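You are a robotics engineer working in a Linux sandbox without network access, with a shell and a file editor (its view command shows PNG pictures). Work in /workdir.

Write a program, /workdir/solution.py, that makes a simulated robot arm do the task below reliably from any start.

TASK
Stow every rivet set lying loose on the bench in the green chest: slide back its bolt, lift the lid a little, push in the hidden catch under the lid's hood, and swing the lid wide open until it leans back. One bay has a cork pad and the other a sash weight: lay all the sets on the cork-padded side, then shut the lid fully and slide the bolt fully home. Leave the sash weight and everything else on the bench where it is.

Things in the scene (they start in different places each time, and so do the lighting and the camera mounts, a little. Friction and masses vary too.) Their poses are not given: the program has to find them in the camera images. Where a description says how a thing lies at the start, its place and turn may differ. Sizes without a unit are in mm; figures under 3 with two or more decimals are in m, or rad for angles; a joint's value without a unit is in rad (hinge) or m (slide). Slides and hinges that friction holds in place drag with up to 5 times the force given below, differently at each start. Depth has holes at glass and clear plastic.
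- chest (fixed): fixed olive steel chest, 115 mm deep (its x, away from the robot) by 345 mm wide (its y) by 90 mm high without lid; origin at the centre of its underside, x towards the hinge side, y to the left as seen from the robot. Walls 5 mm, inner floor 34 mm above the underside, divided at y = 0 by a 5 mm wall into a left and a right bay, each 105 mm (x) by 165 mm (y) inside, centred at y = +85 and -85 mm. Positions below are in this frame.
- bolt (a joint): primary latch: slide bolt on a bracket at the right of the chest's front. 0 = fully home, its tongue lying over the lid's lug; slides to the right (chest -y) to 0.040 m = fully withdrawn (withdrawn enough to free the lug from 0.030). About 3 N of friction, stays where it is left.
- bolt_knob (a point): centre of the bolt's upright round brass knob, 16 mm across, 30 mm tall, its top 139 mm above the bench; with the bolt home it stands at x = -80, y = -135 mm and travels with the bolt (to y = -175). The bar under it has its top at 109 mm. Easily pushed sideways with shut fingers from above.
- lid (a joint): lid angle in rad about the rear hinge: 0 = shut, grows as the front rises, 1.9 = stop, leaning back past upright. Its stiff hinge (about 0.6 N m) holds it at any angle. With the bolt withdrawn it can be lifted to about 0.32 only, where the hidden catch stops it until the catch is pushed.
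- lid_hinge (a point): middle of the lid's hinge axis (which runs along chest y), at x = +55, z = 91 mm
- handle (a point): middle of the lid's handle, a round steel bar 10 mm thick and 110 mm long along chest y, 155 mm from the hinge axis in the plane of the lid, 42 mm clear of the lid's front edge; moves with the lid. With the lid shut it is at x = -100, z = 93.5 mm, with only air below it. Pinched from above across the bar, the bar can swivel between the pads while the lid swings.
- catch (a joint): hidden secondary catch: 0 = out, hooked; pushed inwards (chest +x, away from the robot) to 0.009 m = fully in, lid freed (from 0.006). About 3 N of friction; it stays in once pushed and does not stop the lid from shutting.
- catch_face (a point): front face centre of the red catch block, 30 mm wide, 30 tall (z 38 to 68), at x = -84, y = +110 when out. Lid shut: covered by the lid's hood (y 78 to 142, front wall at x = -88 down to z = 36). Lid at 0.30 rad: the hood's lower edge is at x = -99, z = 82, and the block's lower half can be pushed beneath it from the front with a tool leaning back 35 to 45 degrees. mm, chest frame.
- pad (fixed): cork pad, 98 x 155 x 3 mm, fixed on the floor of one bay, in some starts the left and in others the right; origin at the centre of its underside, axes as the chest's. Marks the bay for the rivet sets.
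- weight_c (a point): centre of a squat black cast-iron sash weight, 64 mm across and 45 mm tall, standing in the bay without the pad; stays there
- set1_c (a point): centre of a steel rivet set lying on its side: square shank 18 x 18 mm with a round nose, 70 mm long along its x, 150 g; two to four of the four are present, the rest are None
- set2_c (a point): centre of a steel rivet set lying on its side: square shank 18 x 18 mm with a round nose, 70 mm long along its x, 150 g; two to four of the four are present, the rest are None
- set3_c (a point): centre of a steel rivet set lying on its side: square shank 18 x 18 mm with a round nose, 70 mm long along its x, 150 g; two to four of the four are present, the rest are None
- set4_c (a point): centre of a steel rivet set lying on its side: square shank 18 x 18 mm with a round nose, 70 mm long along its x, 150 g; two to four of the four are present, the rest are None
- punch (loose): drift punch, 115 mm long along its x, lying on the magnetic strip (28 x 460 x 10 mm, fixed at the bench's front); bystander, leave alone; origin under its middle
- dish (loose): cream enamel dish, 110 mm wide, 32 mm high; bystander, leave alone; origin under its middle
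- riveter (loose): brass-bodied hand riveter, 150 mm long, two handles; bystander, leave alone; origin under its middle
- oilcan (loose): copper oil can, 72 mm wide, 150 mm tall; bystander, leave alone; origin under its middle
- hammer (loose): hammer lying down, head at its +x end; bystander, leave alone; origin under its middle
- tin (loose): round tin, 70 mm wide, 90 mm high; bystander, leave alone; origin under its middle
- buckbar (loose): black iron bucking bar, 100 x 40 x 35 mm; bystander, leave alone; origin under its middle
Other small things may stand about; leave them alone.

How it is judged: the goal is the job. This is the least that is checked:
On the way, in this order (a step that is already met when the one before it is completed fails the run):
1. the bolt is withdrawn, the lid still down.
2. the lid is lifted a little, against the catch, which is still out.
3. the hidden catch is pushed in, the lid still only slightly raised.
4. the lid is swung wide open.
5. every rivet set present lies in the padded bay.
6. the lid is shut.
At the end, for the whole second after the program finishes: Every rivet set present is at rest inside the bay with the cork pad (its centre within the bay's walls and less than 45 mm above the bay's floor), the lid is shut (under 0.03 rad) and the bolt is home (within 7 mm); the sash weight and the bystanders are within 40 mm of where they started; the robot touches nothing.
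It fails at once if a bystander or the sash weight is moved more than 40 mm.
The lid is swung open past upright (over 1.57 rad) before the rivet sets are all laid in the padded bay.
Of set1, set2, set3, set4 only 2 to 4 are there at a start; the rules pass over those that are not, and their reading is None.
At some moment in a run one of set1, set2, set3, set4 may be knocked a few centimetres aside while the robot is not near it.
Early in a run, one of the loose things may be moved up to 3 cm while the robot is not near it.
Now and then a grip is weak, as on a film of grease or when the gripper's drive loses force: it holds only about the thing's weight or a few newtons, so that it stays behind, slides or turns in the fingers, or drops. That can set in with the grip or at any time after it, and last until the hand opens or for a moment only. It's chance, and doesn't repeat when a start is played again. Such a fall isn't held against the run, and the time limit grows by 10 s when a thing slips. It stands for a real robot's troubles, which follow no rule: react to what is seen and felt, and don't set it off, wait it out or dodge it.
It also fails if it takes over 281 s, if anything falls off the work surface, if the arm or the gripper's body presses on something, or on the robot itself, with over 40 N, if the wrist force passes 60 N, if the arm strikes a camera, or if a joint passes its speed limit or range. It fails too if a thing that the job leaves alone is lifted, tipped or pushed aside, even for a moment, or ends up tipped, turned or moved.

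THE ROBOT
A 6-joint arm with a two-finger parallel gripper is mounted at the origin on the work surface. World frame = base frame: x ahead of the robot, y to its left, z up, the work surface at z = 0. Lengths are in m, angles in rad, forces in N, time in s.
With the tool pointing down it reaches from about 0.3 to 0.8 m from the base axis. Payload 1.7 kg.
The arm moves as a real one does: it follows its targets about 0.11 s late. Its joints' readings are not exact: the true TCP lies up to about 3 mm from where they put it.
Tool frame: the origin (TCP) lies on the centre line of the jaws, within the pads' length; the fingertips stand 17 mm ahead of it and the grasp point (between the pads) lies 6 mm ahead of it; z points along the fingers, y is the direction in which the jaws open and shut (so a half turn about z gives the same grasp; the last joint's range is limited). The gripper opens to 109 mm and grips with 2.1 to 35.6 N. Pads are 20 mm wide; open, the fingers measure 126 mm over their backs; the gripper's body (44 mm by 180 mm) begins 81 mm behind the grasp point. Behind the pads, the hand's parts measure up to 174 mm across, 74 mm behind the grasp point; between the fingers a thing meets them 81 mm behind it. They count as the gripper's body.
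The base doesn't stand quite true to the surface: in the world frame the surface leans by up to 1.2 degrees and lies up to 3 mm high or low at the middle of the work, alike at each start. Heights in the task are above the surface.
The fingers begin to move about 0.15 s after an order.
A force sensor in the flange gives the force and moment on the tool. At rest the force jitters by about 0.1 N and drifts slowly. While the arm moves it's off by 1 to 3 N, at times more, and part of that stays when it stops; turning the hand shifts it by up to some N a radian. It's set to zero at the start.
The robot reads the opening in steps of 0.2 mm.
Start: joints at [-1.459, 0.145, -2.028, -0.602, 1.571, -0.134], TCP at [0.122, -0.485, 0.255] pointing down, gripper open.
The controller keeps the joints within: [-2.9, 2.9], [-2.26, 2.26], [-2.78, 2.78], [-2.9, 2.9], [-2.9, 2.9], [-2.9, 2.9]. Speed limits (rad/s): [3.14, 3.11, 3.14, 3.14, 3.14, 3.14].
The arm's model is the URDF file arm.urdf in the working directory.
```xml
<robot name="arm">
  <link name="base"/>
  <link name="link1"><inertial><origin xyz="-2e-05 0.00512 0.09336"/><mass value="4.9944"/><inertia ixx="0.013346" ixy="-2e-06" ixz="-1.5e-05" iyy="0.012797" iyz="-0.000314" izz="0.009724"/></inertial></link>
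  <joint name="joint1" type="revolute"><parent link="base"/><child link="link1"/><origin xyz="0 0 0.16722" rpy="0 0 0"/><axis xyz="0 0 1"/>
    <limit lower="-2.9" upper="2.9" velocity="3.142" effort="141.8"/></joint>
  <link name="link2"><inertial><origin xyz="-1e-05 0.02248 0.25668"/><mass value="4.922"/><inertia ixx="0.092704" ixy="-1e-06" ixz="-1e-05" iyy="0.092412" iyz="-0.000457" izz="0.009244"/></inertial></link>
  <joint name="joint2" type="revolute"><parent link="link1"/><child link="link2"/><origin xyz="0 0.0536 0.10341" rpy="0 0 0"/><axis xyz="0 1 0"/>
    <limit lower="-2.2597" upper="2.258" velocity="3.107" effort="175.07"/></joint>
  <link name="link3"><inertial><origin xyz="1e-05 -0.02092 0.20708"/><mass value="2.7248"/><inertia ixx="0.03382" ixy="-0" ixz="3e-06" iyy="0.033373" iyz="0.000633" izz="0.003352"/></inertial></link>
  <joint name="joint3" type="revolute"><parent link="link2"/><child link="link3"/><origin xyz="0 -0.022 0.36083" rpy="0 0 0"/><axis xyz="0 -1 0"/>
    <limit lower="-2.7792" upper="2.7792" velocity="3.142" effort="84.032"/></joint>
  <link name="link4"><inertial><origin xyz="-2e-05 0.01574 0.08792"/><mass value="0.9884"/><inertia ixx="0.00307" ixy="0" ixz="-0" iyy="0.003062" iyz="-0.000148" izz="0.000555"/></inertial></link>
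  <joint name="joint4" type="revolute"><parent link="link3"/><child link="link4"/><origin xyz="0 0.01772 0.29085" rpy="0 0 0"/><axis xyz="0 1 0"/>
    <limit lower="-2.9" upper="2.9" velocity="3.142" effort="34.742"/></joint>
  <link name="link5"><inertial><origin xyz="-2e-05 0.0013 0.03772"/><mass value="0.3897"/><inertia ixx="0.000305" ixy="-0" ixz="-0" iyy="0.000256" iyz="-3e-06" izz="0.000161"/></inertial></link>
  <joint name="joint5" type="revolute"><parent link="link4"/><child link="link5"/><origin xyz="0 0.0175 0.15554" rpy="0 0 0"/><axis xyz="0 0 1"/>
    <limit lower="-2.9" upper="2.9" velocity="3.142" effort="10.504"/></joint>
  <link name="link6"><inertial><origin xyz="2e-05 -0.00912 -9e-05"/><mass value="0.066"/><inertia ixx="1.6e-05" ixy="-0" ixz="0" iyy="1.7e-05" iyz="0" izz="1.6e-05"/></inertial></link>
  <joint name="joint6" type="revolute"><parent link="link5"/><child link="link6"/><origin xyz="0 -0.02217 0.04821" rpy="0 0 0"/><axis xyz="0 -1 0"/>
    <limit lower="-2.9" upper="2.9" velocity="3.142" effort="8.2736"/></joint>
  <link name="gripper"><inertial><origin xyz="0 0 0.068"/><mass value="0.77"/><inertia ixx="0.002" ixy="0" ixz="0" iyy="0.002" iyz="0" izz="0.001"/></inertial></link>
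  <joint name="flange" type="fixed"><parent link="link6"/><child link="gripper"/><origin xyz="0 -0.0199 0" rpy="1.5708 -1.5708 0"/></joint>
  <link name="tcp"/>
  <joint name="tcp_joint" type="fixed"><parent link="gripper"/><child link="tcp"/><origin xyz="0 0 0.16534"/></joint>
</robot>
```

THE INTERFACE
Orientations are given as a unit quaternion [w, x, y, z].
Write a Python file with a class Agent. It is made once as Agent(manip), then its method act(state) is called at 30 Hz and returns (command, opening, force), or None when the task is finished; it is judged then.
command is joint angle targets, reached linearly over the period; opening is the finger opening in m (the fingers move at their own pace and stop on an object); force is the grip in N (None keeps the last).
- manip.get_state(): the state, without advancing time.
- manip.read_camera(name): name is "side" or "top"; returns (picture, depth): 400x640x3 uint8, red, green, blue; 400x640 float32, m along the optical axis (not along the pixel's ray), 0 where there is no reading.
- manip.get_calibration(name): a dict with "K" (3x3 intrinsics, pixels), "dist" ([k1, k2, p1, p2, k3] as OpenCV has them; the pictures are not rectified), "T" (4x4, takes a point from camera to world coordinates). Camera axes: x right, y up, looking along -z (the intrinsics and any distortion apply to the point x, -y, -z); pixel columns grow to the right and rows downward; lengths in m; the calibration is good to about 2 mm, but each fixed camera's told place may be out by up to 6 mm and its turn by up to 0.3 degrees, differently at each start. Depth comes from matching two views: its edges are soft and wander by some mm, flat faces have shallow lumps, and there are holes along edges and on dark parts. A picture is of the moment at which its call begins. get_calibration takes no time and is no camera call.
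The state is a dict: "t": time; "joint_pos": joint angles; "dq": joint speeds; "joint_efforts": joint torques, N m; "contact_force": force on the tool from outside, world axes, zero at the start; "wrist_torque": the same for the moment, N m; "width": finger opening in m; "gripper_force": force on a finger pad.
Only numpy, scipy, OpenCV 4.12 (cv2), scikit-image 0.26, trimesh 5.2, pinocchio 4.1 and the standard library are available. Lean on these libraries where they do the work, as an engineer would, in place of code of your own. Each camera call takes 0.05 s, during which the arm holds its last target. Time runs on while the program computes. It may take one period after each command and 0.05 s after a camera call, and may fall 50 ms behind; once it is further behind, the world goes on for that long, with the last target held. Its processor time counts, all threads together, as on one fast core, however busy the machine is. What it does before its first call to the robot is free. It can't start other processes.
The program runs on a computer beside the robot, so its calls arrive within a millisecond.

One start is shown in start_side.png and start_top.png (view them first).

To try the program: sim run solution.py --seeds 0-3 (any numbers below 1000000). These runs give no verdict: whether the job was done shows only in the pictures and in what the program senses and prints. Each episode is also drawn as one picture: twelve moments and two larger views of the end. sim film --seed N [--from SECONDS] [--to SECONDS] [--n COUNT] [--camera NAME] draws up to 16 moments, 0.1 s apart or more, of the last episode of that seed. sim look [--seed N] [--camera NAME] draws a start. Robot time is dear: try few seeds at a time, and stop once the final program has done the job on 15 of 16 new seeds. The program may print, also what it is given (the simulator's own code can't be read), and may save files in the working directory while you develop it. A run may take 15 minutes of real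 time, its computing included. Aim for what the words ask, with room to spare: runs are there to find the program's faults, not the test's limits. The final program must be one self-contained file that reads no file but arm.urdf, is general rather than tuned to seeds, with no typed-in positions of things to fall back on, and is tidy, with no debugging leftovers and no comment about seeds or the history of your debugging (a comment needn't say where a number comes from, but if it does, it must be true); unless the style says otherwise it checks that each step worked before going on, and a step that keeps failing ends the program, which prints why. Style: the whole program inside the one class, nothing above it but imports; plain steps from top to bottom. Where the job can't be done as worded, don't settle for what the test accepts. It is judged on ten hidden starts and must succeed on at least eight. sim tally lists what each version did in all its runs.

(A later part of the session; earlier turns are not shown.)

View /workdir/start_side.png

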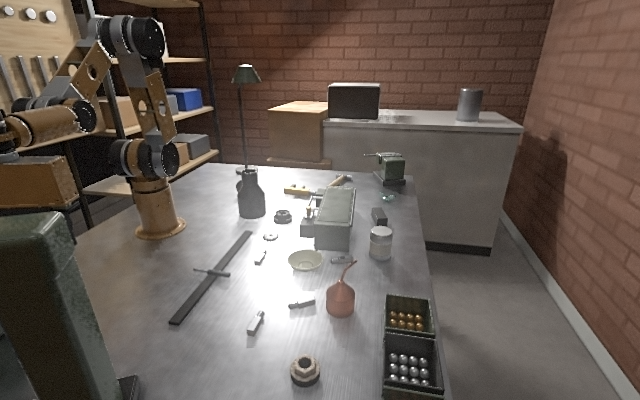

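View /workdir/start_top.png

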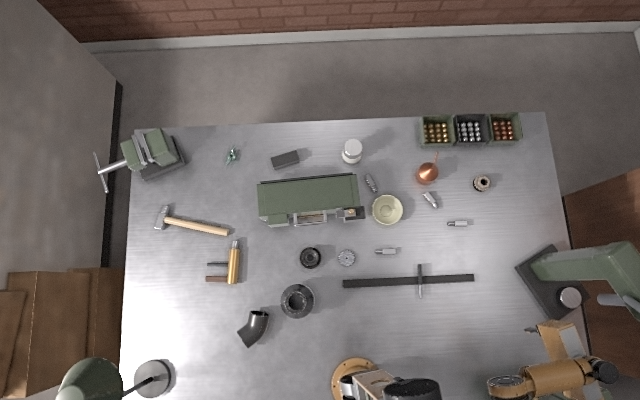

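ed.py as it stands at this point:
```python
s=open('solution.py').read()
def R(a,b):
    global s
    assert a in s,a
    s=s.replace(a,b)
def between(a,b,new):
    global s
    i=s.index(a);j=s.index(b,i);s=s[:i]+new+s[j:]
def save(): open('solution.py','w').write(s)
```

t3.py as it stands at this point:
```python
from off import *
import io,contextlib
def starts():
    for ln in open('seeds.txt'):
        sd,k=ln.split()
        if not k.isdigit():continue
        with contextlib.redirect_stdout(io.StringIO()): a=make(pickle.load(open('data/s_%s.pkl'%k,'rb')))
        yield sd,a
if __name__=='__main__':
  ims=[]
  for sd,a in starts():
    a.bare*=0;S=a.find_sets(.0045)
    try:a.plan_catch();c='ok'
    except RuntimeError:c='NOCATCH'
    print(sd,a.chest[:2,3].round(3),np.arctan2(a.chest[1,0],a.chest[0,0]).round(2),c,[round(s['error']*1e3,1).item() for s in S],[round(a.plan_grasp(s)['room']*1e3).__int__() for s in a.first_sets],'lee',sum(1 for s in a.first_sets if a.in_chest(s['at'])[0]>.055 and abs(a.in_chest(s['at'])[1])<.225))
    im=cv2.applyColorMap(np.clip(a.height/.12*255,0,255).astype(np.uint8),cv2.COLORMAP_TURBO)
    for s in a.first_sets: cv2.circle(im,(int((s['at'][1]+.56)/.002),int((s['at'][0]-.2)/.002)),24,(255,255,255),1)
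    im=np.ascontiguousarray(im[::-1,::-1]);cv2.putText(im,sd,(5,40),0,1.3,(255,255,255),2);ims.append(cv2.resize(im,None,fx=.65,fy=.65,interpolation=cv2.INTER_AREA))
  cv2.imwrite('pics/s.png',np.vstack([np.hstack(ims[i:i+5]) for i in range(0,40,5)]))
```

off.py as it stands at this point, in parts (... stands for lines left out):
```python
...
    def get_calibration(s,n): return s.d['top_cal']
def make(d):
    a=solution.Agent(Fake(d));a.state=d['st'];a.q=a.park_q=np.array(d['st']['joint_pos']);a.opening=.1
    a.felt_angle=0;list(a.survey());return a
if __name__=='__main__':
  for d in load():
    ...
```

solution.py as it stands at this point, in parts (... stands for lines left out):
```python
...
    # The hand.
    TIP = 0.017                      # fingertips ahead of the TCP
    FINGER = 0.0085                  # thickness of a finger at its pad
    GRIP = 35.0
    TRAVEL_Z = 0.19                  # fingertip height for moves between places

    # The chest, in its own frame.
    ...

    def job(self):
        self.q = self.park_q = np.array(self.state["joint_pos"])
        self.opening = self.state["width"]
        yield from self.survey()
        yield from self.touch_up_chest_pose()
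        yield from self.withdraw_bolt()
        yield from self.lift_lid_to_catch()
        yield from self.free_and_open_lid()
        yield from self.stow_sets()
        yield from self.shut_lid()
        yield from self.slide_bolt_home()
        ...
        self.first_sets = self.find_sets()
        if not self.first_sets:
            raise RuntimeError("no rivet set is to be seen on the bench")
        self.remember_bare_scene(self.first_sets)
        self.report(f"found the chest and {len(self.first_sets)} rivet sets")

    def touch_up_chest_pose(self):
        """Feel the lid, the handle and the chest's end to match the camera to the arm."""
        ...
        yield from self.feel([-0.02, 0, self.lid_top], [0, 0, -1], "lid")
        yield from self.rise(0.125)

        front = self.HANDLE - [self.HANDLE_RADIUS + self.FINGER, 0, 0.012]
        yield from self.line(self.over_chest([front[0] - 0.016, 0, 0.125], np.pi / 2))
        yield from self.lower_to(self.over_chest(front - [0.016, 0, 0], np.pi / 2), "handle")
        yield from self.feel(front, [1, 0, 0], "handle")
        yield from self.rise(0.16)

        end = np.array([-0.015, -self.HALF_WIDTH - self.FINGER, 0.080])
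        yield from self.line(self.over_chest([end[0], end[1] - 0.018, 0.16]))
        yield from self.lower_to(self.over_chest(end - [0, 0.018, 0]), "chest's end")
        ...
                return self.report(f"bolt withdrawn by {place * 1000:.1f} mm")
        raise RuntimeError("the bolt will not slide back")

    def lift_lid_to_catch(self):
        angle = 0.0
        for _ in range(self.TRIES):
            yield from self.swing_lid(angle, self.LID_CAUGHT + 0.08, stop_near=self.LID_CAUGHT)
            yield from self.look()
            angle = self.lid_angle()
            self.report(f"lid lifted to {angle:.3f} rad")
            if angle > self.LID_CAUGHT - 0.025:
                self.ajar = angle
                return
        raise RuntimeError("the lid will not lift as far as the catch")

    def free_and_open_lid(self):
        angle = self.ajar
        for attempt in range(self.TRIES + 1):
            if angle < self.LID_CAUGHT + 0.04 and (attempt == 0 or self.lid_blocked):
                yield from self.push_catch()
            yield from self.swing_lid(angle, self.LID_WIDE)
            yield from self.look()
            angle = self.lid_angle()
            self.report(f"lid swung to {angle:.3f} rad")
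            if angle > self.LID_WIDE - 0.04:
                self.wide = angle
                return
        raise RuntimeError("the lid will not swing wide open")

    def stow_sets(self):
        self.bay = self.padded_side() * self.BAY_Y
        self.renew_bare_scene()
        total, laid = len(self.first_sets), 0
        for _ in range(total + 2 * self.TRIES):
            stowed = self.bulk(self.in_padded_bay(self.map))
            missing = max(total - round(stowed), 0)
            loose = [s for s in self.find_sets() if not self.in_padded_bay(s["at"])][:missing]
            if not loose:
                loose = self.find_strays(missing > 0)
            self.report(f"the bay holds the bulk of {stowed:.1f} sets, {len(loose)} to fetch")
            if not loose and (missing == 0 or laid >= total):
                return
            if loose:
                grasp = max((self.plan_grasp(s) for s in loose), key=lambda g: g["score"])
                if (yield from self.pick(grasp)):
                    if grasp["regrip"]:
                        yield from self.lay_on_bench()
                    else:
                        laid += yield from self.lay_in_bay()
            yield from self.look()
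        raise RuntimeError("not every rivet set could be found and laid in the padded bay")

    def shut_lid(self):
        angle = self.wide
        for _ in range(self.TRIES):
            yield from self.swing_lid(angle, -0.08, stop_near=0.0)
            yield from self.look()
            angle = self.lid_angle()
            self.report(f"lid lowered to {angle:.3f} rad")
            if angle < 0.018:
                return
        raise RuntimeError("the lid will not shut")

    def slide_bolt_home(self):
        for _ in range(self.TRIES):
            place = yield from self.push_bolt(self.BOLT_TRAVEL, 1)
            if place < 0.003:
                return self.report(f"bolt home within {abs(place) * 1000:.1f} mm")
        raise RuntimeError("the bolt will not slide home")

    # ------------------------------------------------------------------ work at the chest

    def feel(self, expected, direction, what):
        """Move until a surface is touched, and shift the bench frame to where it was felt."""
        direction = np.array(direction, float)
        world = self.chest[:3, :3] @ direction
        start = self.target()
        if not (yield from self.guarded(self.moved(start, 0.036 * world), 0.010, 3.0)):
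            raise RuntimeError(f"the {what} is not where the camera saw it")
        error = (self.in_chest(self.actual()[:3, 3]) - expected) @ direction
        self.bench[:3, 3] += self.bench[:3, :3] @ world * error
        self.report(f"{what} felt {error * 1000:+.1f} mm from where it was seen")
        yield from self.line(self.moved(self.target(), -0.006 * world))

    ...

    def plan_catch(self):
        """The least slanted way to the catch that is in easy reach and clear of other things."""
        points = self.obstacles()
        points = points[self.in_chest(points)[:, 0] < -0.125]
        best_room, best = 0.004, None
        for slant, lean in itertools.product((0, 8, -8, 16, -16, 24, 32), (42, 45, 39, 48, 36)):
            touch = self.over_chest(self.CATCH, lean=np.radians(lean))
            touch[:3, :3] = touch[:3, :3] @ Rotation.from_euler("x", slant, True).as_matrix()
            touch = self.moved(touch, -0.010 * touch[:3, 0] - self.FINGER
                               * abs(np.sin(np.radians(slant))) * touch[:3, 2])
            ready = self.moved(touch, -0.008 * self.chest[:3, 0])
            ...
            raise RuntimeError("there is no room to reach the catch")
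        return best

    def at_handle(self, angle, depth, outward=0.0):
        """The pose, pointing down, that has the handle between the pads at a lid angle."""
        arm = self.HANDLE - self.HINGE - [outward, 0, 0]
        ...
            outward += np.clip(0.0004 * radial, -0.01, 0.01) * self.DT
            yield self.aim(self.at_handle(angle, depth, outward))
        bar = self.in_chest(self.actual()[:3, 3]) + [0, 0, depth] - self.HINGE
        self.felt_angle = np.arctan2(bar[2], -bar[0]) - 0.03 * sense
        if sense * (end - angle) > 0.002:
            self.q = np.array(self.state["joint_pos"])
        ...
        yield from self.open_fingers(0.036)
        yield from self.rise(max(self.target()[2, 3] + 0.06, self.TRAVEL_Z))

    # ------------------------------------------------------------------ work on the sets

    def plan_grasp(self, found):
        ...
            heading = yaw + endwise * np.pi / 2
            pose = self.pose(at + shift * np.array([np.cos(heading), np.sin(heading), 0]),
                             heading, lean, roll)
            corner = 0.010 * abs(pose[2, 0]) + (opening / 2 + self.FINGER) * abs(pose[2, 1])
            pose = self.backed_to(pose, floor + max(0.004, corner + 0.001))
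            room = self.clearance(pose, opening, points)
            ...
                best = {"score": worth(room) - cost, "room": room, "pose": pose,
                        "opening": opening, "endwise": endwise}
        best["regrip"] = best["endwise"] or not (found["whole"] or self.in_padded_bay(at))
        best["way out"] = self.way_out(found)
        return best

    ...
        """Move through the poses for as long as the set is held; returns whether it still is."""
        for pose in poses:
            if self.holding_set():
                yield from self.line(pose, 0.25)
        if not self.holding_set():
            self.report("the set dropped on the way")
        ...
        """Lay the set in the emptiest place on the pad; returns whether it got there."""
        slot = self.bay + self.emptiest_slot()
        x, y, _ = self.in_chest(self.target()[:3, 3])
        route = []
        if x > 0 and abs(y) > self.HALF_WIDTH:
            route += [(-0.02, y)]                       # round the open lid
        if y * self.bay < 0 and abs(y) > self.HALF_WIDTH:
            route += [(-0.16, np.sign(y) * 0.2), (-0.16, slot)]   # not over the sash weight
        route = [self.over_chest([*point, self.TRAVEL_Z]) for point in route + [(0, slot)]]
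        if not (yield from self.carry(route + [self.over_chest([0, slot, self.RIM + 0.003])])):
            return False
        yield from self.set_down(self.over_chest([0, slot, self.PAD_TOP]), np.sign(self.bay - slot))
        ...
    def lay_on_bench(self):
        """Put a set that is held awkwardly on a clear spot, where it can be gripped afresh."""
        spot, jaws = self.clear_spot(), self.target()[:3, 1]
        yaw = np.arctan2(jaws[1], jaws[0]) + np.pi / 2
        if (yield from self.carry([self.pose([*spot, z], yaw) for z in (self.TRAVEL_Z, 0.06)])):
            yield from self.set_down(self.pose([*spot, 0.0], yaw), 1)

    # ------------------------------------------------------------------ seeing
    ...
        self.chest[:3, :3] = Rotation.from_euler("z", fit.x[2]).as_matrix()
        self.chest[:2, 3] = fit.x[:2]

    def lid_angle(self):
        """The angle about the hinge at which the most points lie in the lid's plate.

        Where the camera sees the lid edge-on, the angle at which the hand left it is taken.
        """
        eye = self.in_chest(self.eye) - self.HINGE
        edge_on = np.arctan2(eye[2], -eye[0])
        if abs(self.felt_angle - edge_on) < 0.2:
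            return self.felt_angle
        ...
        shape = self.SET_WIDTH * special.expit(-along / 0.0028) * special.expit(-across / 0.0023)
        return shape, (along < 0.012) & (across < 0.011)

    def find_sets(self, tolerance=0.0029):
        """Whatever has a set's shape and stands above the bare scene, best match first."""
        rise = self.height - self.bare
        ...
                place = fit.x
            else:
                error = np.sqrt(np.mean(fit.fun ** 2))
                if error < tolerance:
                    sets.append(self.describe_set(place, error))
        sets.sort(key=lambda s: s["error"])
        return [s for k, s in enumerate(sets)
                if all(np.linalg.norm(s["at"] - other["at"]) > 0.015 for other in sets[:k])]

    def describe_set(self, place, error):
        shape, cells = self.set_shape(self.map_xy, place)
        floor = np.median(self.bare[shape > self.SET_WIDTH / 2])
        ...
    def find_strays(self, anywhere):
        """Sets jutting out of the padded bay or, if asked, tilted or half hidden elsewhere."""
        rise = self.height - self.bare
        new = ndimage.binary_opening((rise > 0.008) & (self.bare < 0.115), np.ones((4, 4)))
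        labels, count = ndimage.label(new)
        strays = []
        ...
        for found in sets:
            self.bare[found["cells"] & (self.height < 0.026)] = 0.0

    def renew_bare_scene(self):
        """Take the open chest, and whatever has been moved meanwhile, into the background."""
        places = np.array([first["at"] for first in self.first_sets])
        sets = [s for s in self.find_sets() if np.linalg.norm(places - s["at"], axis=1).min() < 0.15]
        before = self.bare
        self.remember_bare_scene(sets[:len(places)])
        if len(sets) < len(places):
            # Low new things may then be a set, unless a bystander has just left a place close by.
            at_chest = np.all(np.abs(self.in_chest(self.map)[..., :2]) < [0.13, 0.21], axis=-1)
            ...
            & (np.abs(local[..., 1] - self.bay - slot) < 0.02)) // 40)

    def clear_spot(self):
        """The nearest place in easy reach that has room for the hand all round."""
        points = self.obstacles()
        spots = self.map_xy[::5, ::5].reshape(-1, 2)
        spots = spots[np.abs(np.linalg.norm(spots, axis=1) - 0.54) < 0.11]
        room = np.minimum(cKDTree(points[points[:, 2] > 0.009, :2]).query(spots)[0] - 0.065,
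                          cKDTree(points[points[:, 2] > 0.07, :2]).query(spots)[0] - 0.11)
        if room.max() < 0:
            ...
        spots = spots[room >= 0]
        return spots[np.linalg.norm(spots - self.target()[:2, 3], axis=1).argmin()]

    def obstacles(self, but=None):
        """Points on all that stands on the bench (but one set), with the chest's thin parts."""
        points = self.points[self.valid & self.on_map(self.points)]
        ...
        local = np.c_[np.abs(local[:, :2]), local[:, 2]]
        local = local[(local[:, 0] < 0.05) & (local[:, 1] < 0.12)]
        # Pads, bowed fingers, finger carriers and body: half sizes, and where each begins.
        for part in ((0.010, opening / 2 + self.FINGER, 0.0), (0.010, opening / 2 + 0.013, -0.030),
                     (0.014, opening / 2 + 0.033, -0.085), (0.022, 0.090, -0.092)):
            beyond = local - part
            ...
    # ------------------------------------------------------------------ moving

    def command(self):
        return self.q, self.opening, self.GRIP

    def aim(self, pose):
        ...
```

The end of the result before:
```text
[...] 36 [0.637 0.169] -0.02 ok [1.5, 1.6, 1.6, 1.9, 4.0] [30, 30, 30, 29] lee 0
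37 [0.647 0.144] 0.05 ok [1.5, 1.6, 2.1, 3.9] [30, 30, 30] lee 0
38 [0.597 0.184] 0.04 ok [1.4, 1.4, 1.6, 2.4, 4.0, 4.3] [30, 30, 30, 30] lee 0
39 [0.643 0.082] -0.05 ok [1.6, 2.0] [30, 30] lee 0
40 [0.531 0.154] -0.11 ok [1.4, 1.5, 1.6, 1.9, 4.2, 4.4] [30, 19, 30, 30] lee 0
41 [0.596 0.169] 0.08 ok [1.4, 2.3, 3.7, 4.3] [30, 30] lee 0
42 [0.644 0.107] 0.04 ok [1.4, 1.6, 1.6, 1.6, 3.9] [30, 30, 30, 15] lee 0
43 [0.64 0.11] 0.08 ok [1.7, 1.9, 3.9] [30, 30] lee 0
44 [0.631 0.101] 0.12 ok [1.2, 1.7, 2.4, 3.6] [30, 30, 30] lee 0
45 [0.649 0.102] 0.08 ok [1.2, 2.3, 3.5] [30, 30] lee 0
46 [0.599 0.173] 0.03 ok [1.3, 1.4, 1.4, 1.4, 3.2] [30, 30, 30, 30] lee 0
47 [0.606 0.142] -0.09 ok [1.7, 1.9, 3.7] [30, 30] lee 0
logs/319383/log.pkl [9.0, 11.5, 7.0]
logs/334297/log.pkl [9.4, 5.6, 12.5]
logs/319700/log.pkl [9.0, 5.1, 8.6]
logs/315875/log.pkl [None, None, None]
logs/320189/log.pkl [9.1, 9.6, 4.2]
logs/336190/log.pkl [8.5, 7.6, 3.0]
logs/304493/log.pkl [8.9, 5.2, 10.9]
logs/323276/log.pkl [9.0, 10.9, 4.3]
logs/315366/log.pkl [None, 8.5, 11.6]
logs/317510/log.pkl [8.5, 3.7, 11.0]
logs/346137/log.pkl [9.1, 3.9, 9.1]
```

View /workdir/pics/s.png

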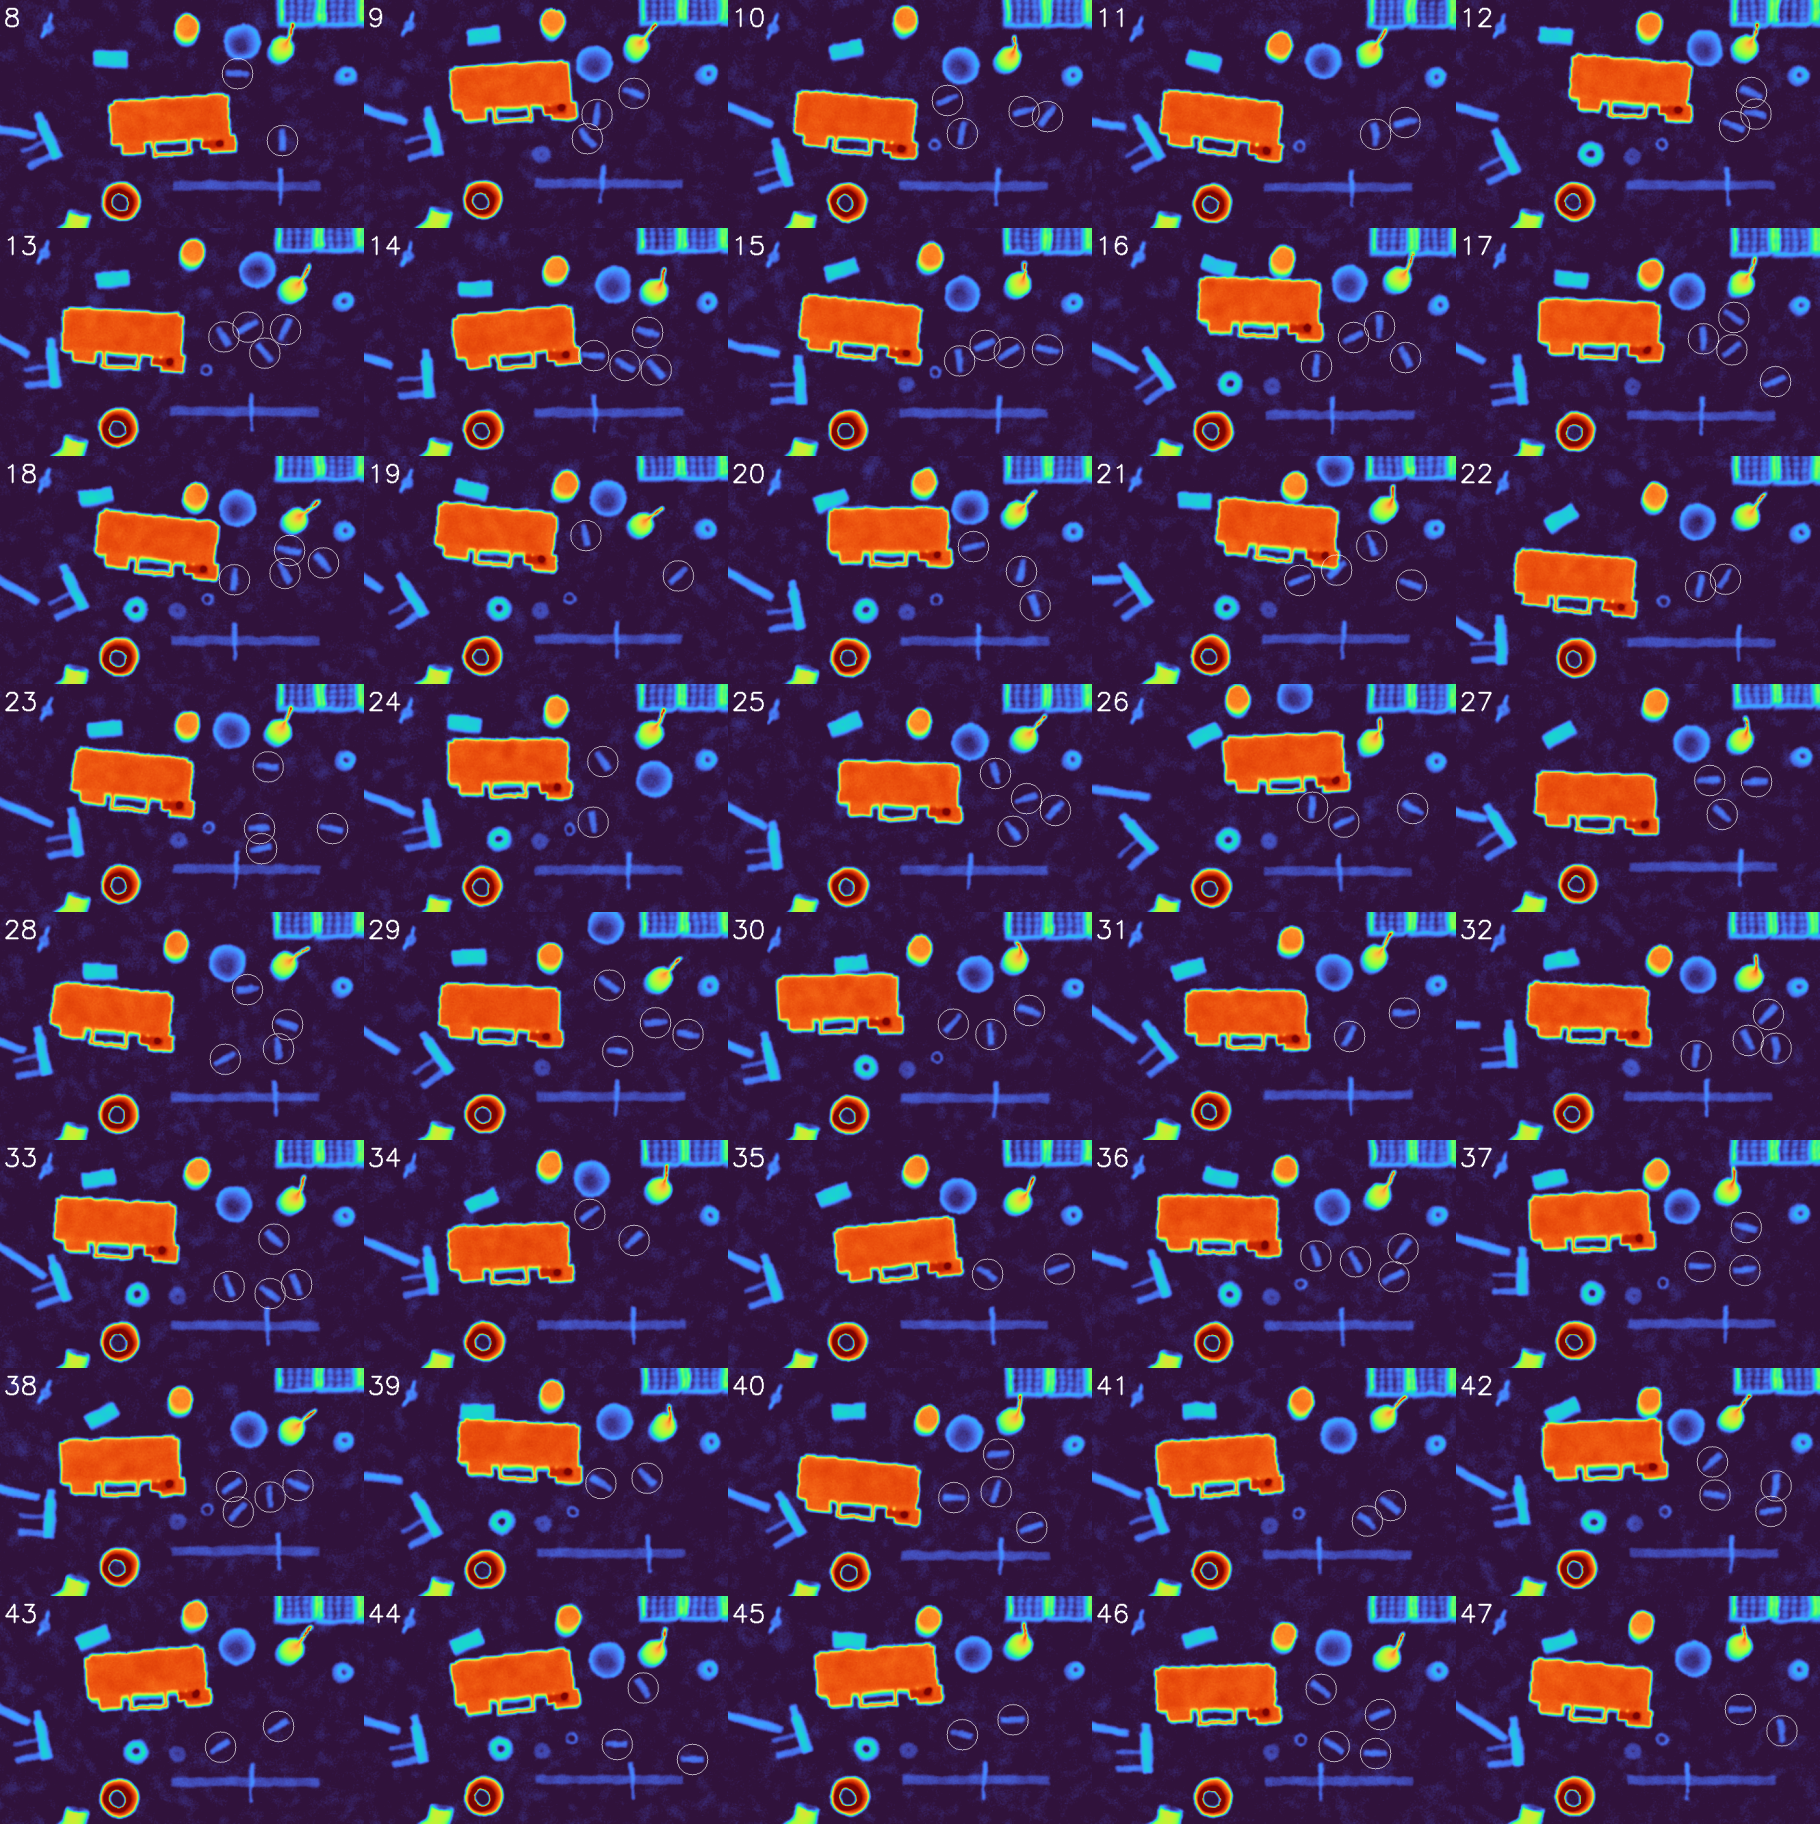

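```bash
cd /workdir; python3 - <<'E'
from ed import *
# probing the handle with the hand's narrow side
R("front = self.HANDLE - [self.HANDLE_RADIUS + self.FINGER, 0, 0.012]","front = self.HANDLE - [self.HANDLE_RADIUS + self.PAD_HALF, 0, 0.012]")
R("0, 0.125], np.pi / 2))","0, 0.125]))")
R("front - [0.016, 0, 0], np.pi / 2)","front - [0.016, 0, 0])")
R("    GRIP = 35.0\n","    PAD_HALF = 0.010                 # half the width of a finger\n    GRIP, LIGHT_GRIP = 35.0, 3.0\n")
R("end = np.array([-0.015,","end = np.array([-0.03,")
R("-0.010 * touch[:3, 0]","-self.PAD_HALF * touch[:3, 0]")
R("corner = 0.010 * abs","corner = self.PAD_HALF * abs")
R("((0.010, opening / 2 + self.FINGER, 0.0), (0.010, opening / 2 + 0.013, -0.030),","((self.PAD_HALF, opening / 2 + self.FINGER, 0.0),\n                     (self.PAD_HALF, opening / 2 + 0.013, -0.030),")
R("return self.q, self.opening, self.GRIP","return self.q, self.opening, self.grip")
R('self.opening = self.state["width"]\n','self.opening, self.grip = self.state["width"], self.GRIP\n')
R('''        yield from self.free_and_open_lid()
''','''        yield from self.fetch_sets_behind_lid()
        yield from self.push_catch()
        yield from self.open_lid()
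''')
between("    def lift_lid_to_catch","    def slide_bolt_home",'''    def lift_lid_to_catch(self):
        for _ in range(self.TRIES):
            yield from self.swing_lid(self.LID_CAUGHT + 0.08, stop_near=self.LID_CAUGHT)
            if self.lid > self.LID_CAUGHT - 0.015:
                return
        raise RuntimeError("the lid will not lift as far as the catch")

    def fetch_sets_behind_lid(self, also=lambda at: False):
        """While the lid is low, move sets that it would hide or block out into the open."""
        for _ in range(self.TRIES):
            behind = [s for s in self.sets_near_first_places()
                      if self.behind_lid(s["at"]) or also(s["at"])]
            if not behind:
                return
            self.report("a set is fetched from behind the lid")
            grasp = max((self.plan_grasp(s) for s in behind), key=lambda g: g["score"])
            if (yield from self.pick(grasp)):
                yield from self.lay_on_bench()
            yield from self.look()
        raise RuntimeError("a rivet set cannot be fetched from behind the lid")

    def open_lid(self):
        for _ in range(self.TRIES):
            blocked = yield from self.swing_lid(self.LID_WIDE)
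            if self.lid > self.LID_WIDE - 0.04:
                return
            if blocked and self.lid < self.LID_CAUGHT + 0.05:
                yield from self.push_catch()
        raise RuntimeError("the lid will not swing wide open")

    def stow_sets(self):
        self.bay = self.padded_side() * self.BAY_Y
        self.renew_bare_scene()
        total, laid, searched = len(self.first_sets), 0, False
        for _ in range(total + 2 * self.TRIES):
            stowed = self.bulk(self.in_padded_bay(self.map))
            missing = max(total - round(stowed), 0)
            loose = [s for s in self.find_sets() if not self.in_padded_bay(s["at"])][:missing]
            loose = loose or self.find_strays(missing > 0)
            self.report(f"the bay holds the bulk of {stowed:.1f} sets, {len(loose)} seen to fetch")
            if not loose and (missing == 0 or laid >= total):
                return
            grasps = [self.plan_grasp(s) for s in loose if not self.behind_lid(s["at"])]
            grasp = max(grasps, key=lambda g: g["score"], default=None)
            if not searched and (grasp is None or (grasp["room"] < 0.002 and grasp["by lid"])):
                searched = True
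                yield from self.search_behind_lid()
                continue
            if grasp is None:
                raise RuntimeError("a rivet set is lost from view")
            if (yield from self.pick(grasp)):
                if grasp["regrip"]:
                    yield from self.lay_on_bench()
                else:
                    laid += yield from self.lay_in_bay()
            yield from self.look()
        raise RuntimeError("not every rivet set could be laid in the padded bay")

    def search_behind_lid(self):
        """Lower the lid for a while, for a set that has ended up behind or beside it."""
        for _ in range(self.TRIES):
            yield from self.swing_lid(0.4)
            if self.lid < 0.5:
                break
        else:
            raise RuntimeError("the lid will not come down")
        open_bare, self.bare = self.bare, self.first_bare
        yield from self.fetch_sets_behind_lid(self.by_lid)
        self.bare = open_bare
        yield from self.open_lid()

    def shut_lid(self):
        for _ in range(self.TRIES):
            yield from self.swing_lid(-0.08, stop_near=0.0)
            if self.lid < 0.018:
                return
        raise RuntimeError("the lid will not shut")

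''')
R('''        self.remember_bare_scene(self.first_sets)
''','''        self.remember_bare_scene(self.first_sets)
        self.first_bare, self.lid = self.bare, 0.0
''')
between("    def at_handle","    # ------------------------------------------------------------------ work on the sets",'''    def at_handle(self, angle, depth, tilt, outward=0.0):
        """The pose that has the handle between the pads, the hand tilted away from the robot."""
        arm = self.HANDLE - self.HINGE - [outward, 0, 0]
        bar = self.HINGE + Rotation.from_euler("y", angle).apply(arm)
        pose = self.chest @ self.pose(bar, np.pi / 2, roll=tilt)
        return self.moved(pose, depth * pose[:3, 2])

    def handle_tilt(self):
        """The least tilt that keeps the hand's body off the things in front of the chest."""
        points = self.in_front_of_chest()
        rooms = {tilt: min(self.clearance(self.at_handle(-0.04, 0.019, tilt), 0.036, points), 0.015)
                 for tilt in (0.0, 0.1, 0.2, 0.3)}
        tilt = max(rooms, key=rooms.get)
        if rooms[tilt] < 0.003:
            raise RuntimeError("there is no room for the hand at the handle")
        return tilt

    def pinch_handle(self, pinch):
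        """Close lightly, let the hand centre itself on the bar, then grip; returns the shift."""
        self.opening = 0.036
        yield from self.travel(self.moved(pinch, -0.05 * pinch[:3, 2]))
        yield from self.lower_to(pinch, "handle")
        yield from self.tare()
        self.grip = self.LIGHT_GRIP
        yield from self.close_fingers()
        shift, across = np.zeros(3), pinch[:3, 1]
        for _ in range(75):
            push = self.force() @ across
            if abs(push) < 1.5 and self.state["width"] < 2 * self.HANDLE_RADIUS + 0.0008:
                break
            shift += across * np.clip(0.001 * push, -0.005, 0.005) * self.DT
            yield self.aim(self.moved(pinch, shift))
        self.grip = self.GRIP
        yield from self.wait(0.3)
        return shift

    def swing_lid(self, end, stop_near=None):
        """Swing the lid by its handle until it arrives, is stopped or slips away, then look.

        Sets self.lid to the angle seen, and returns whether the lid was stopped.
        """
        start, sense = self.lid, np.sign(end - self.lid)
        # The bar rolls towards the fingertips as the lid rises, so it is then taken deeper.
        depth, tilt = 0.019 if sense > 0 else 0.014, self.handle_tilt()
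        shift = yield from self.pinch_handle(self.at_handle(start, depth, tilt))

        angle, outward, speed, drag, blocked = start, 0.0, 0.0, [], False
        while sense * (end - angle) > 0.002:
            if not 0.006 < self.state["width"] < 0.020:
                self.report("the handle slipped")
                break
            force = self.force() @ self.chest[:3, :3]
            radial = force @ [-np.cos(angle), 0, np.sin(angle)]
            resistance = -sense * force @ [np.sin(angle), 0, np.cos(angle)]
            to_stop = np.inf if stop_near is None else sense * (stop_near - angle)
            limit = 30.0
            if to_stop > 0.04:
                drag.append(resistance)
            elif len(drag) > 10:
                limit = min(limit, max(drag[-20:]) + 7.0)
            blocked = resistance > limit or np.linalg.norm(force) > 40.0
            if blocked:
                break
            # Creep where the lid can meet the catch or the rim, and give way along the lid.
            to_go = min(to_stop - 0.03, sense * (end - angle), abs(angle - start) - 0.04)
            speed = min(speed + 0.03, 0.42, 0.08 + 1.5 * max(to_go, 0.0))
            angle += sense * speed * self.DT
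            outward += np.clip(0.0003 * radial, -0.01, 0.01) * self.DT
            yield self.aim(self.moved(self.at_handle(angle, depth, tilt, outward), shift))
        if sense * (end - angle) > 0.002:
            self.q = np.array(self.state["joint_pos"])
        yield from self.wait(0.2)

        hand = self.actual()
        bar = self.in_chest(hand[:3, 3] - depth * hand[:3, 2]) - self.HINGE
        yield from self.open_fingers(0.036)
        yield from self.line(self.moved(self.target(), -0.06 * hand[:3, 2]))
        yield from self.look()
        self.lid = self.lid_angle(np.arctan2(bar[2], -bar[0]) - 0.03 * sense)
        self.report(f"the lid stands at {self.lid:.3f} rad")
        return blocked

''')
R("def lid_angle(self):","def lid_angle(self, felt):")
R("self.felt_angle","felt")
R("the angle at which the hand left it is taken","the angle felt by the hand is taken")
R('''        points = self.obstacles()
        points = points[self.in_chest(points)[:, 0] < -0.125]
''','''        points = self.in_front_of_chest()
''')
R('''    def obstacles(self''','''    def in_front_of_chest(self):
        points = self.obstacles()
        return points[self.in_chest(points)[:, 0] < -0.125]

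    def obstacles(self''')
R('''        best["way out"] = self.way_out(found)''','''        best["way out"], best["by lid"] = self.way_out(found), self.by_lid(at)''')
between("        route = []\n","        if not (yield from self.carry(route",'''        route = [(-0.02, y)] if x > 0 and abs(y) > self.HALF_WIDTH else []    # round the open lid
        route = [self.over_chest([*point, self.TRAVEL_Z]) for point in route + [(0, slot)]]
''')
R("self.line(pose, 0.25)","self.line(pose, 0.2)")
R('''        places = np.array([first["at"] for first in self.first_sets])
        sets = [s for s in self.find_sets() if np.linalg.norm(places - s["at"], axis=1).min() < 0.15]
        before = self.bare
        self.remember_bare_scene(sets[:len(places)])
        if len(sets) < len(places):''','''        sets, before = self.sets_near_first_places(), self.bare
        self.remember_bare_scene(sets)
        if len(sets) < len(self.first_sets):''')
R('''    def renew_bare_scene''','''    def sets_near_first_places(self):
        """The best matches, as many as there are sets, near where sets were first seen or put."""
        sets = [s for s in self.find_sets()
                if np.linalg.norm(np.array(self.places) - s["at"][:2], axis=1).min() < 0.15]
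        return sets[:len(self.first_sets)]

    def renew_bare_scene''')
R("        self.first_bare, self.lid = self.bare, 0.0\n","        self.first_bare, self.lid = self.bare, 0.0\n        self.places = [found[\"at\"][:2] for found in self.first_sets]\n")
R("        yaw = np.arctan2(jaws[1], jaws[0]) + np.pi / 2\n","        yaw = np.arctan2(jaws[1], jaws[0]) + np.pi / 2\n        self.places.append(spot)\n")
R("sets_near_first_places","known_sets")
R('''    def bulk(''','''    def by_lid(self, point):
        """Whether a point lies outside the chest, level with or beyond its hinge side."""
        x, y, _ = self.in_chest(point)
        return x > 0.06 or (x > 0.0 and abs(y) > self.HALF_WIDTH)

    def behind_lid(self, point):
        x, y, _ = self.in_chest(point)
        return x > 0.06 and abs(y) < self.HALF_WIDTH + 0.05

    def bulk(''')
R('''        spots = spots[np.abs(np.linalg.norm(spots, axis=1) - 0.54) < 0.11]
''','''        local = self.in_chest(np.c_[spots, np.zeros(len(spots))])
        spots = spots[(np.abs(np.linalg.norm(spots, axis=1) - 0.54) < 0.12) & (local[:, 0] < -0.02)]
''')
R('"""The nearest place in easy reach that has room for the hand all round."""','"""The nearest place in easy reach, short of the lid, with room for the hand all round."""')
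R("new = ndimage.binary_opening((rise > 0.008) & (self.bare < 0.115), np.ones((4, 4)))","at_lid = ndimage.binary_dilation(self.bare > 0.115, iterations=5)\n        new = ndimage.binary_opening((rise > 0.008) & ~at_lid, np.ones((4, 4)))")
R("tolerance=0.0029","tolerance=0.0034")
R("                if error < tolerance:\n","                if error < tolerance and not self.lies_across_something(place):\n")
R('''    def describe_set''','''    def lies_across_something(self, place):
        """Whether something shows on both sides of a ridge, as the strip does under the punch."""
        turn = Rotation.from_euler("z", place[2]).as_matrix()[:2, :2]
        local = np.dstack(np.meshgrid(np.linspace(-0.04, 0.04, 9), (-0.02, 0.02), indexing="ij"))
        cells = (local @ turn.T + place[:2] - self.map_xy[0, 0]) / self.CELL
        sides = ndimage.map_coordinates(self.height, np.moveaxis(cells, -1, 0), order=1)
        return 0.006 < sides.min(1).max() < 0.025

    def describe_set''')
save()
E
sed -i 's/a.felt_angle=0;//' off.py; cat > t4.py <<'E'
from t3 import *
from scipy.spatial.transform import Rotation as Ro
for sd,a in starts():
    a.bare=a.bare*0;S=a.find_sets(.0045);P=a.in_front_of_chest()
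    t,r,b=a.plan_catch();bq=a.ik(b,-1);tq=np.array([bq[0],.45,-1.05,2.3,bq[4],bq[5]])
    r4=a.moved(r,-.04*r[:3,2])
    path=[a.fk(tq+(bq-tq)*u) for u in np.linspace(.3,1,6)]+[a.moved(b,(r4-b)[:3,3]*u) for u in(.3,.6,1)]+[r]
    ax=a.chest[:3,:3].T@t[:3,2];tilt=a.handle_tilt()
    reach=all(a.ik(a.moved(a.at_handle(x,.014,tilt),[0,0,.07])) is not None for x in(0,1,1.57,1.92))
    print(sd,a.chest[:2,3].round(3),[round(s['error']*1e3,1).item() for s in S],len(a.first_sets),'lean %.0f slant %.0f'%(np.degrees(np.arctan2(ax[0],-ax[2])),np.degrees(np.arcsin(ax[1]))),'room %.0f'%(1e3*min(a.clearance(p,0,P,-1) for p in path)),'tilt',tilt,round(1e3*a.clearance(a.at_handle(0,.019,tilt),.036,P)),reach)
E
python3 t4.py
```

```text
Traceback (most recent call last):
  File "/workdir/t4.py", line 3, in <module>
    for sd,a in starts():
                ~~~~~~^^
  File "/workdir/t3.py", line 7, in starts
    with contextlib.redirect_stdout(io.StringIO()): a=make(pickle.load(open('data/s_%s.pkl'%k,'rb')))
                                                      ~~~~^^^^^^^^^^^^^^^^^^^^^^^^^^^^^^^^^^^^^^^^^^^
  File "/workdir/off.py", line 9, in make
    list(a.survey());return a
    ~~~~^^^^^^^^^^^^
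  File "/workdir/solution.py", line 92, in survey
    yield from self.look()
  File "/workdir/solution.py", line 555, in look
    yield from self.park()
  File "/workdir/solution.py", line 967, in park
    yield from self.wait(0.1)
  File "/workdir/solution.py", line 916, in wait
    yield self.command()
          ~~~~~~~~~~~~^^
  File "/workdir/solution.py", line 905, in command
    return self.q, self.opening, self.grip
                                 ^^^^^^^^^
AttributeError: 'Agent' object has no attribute 'grip'
```

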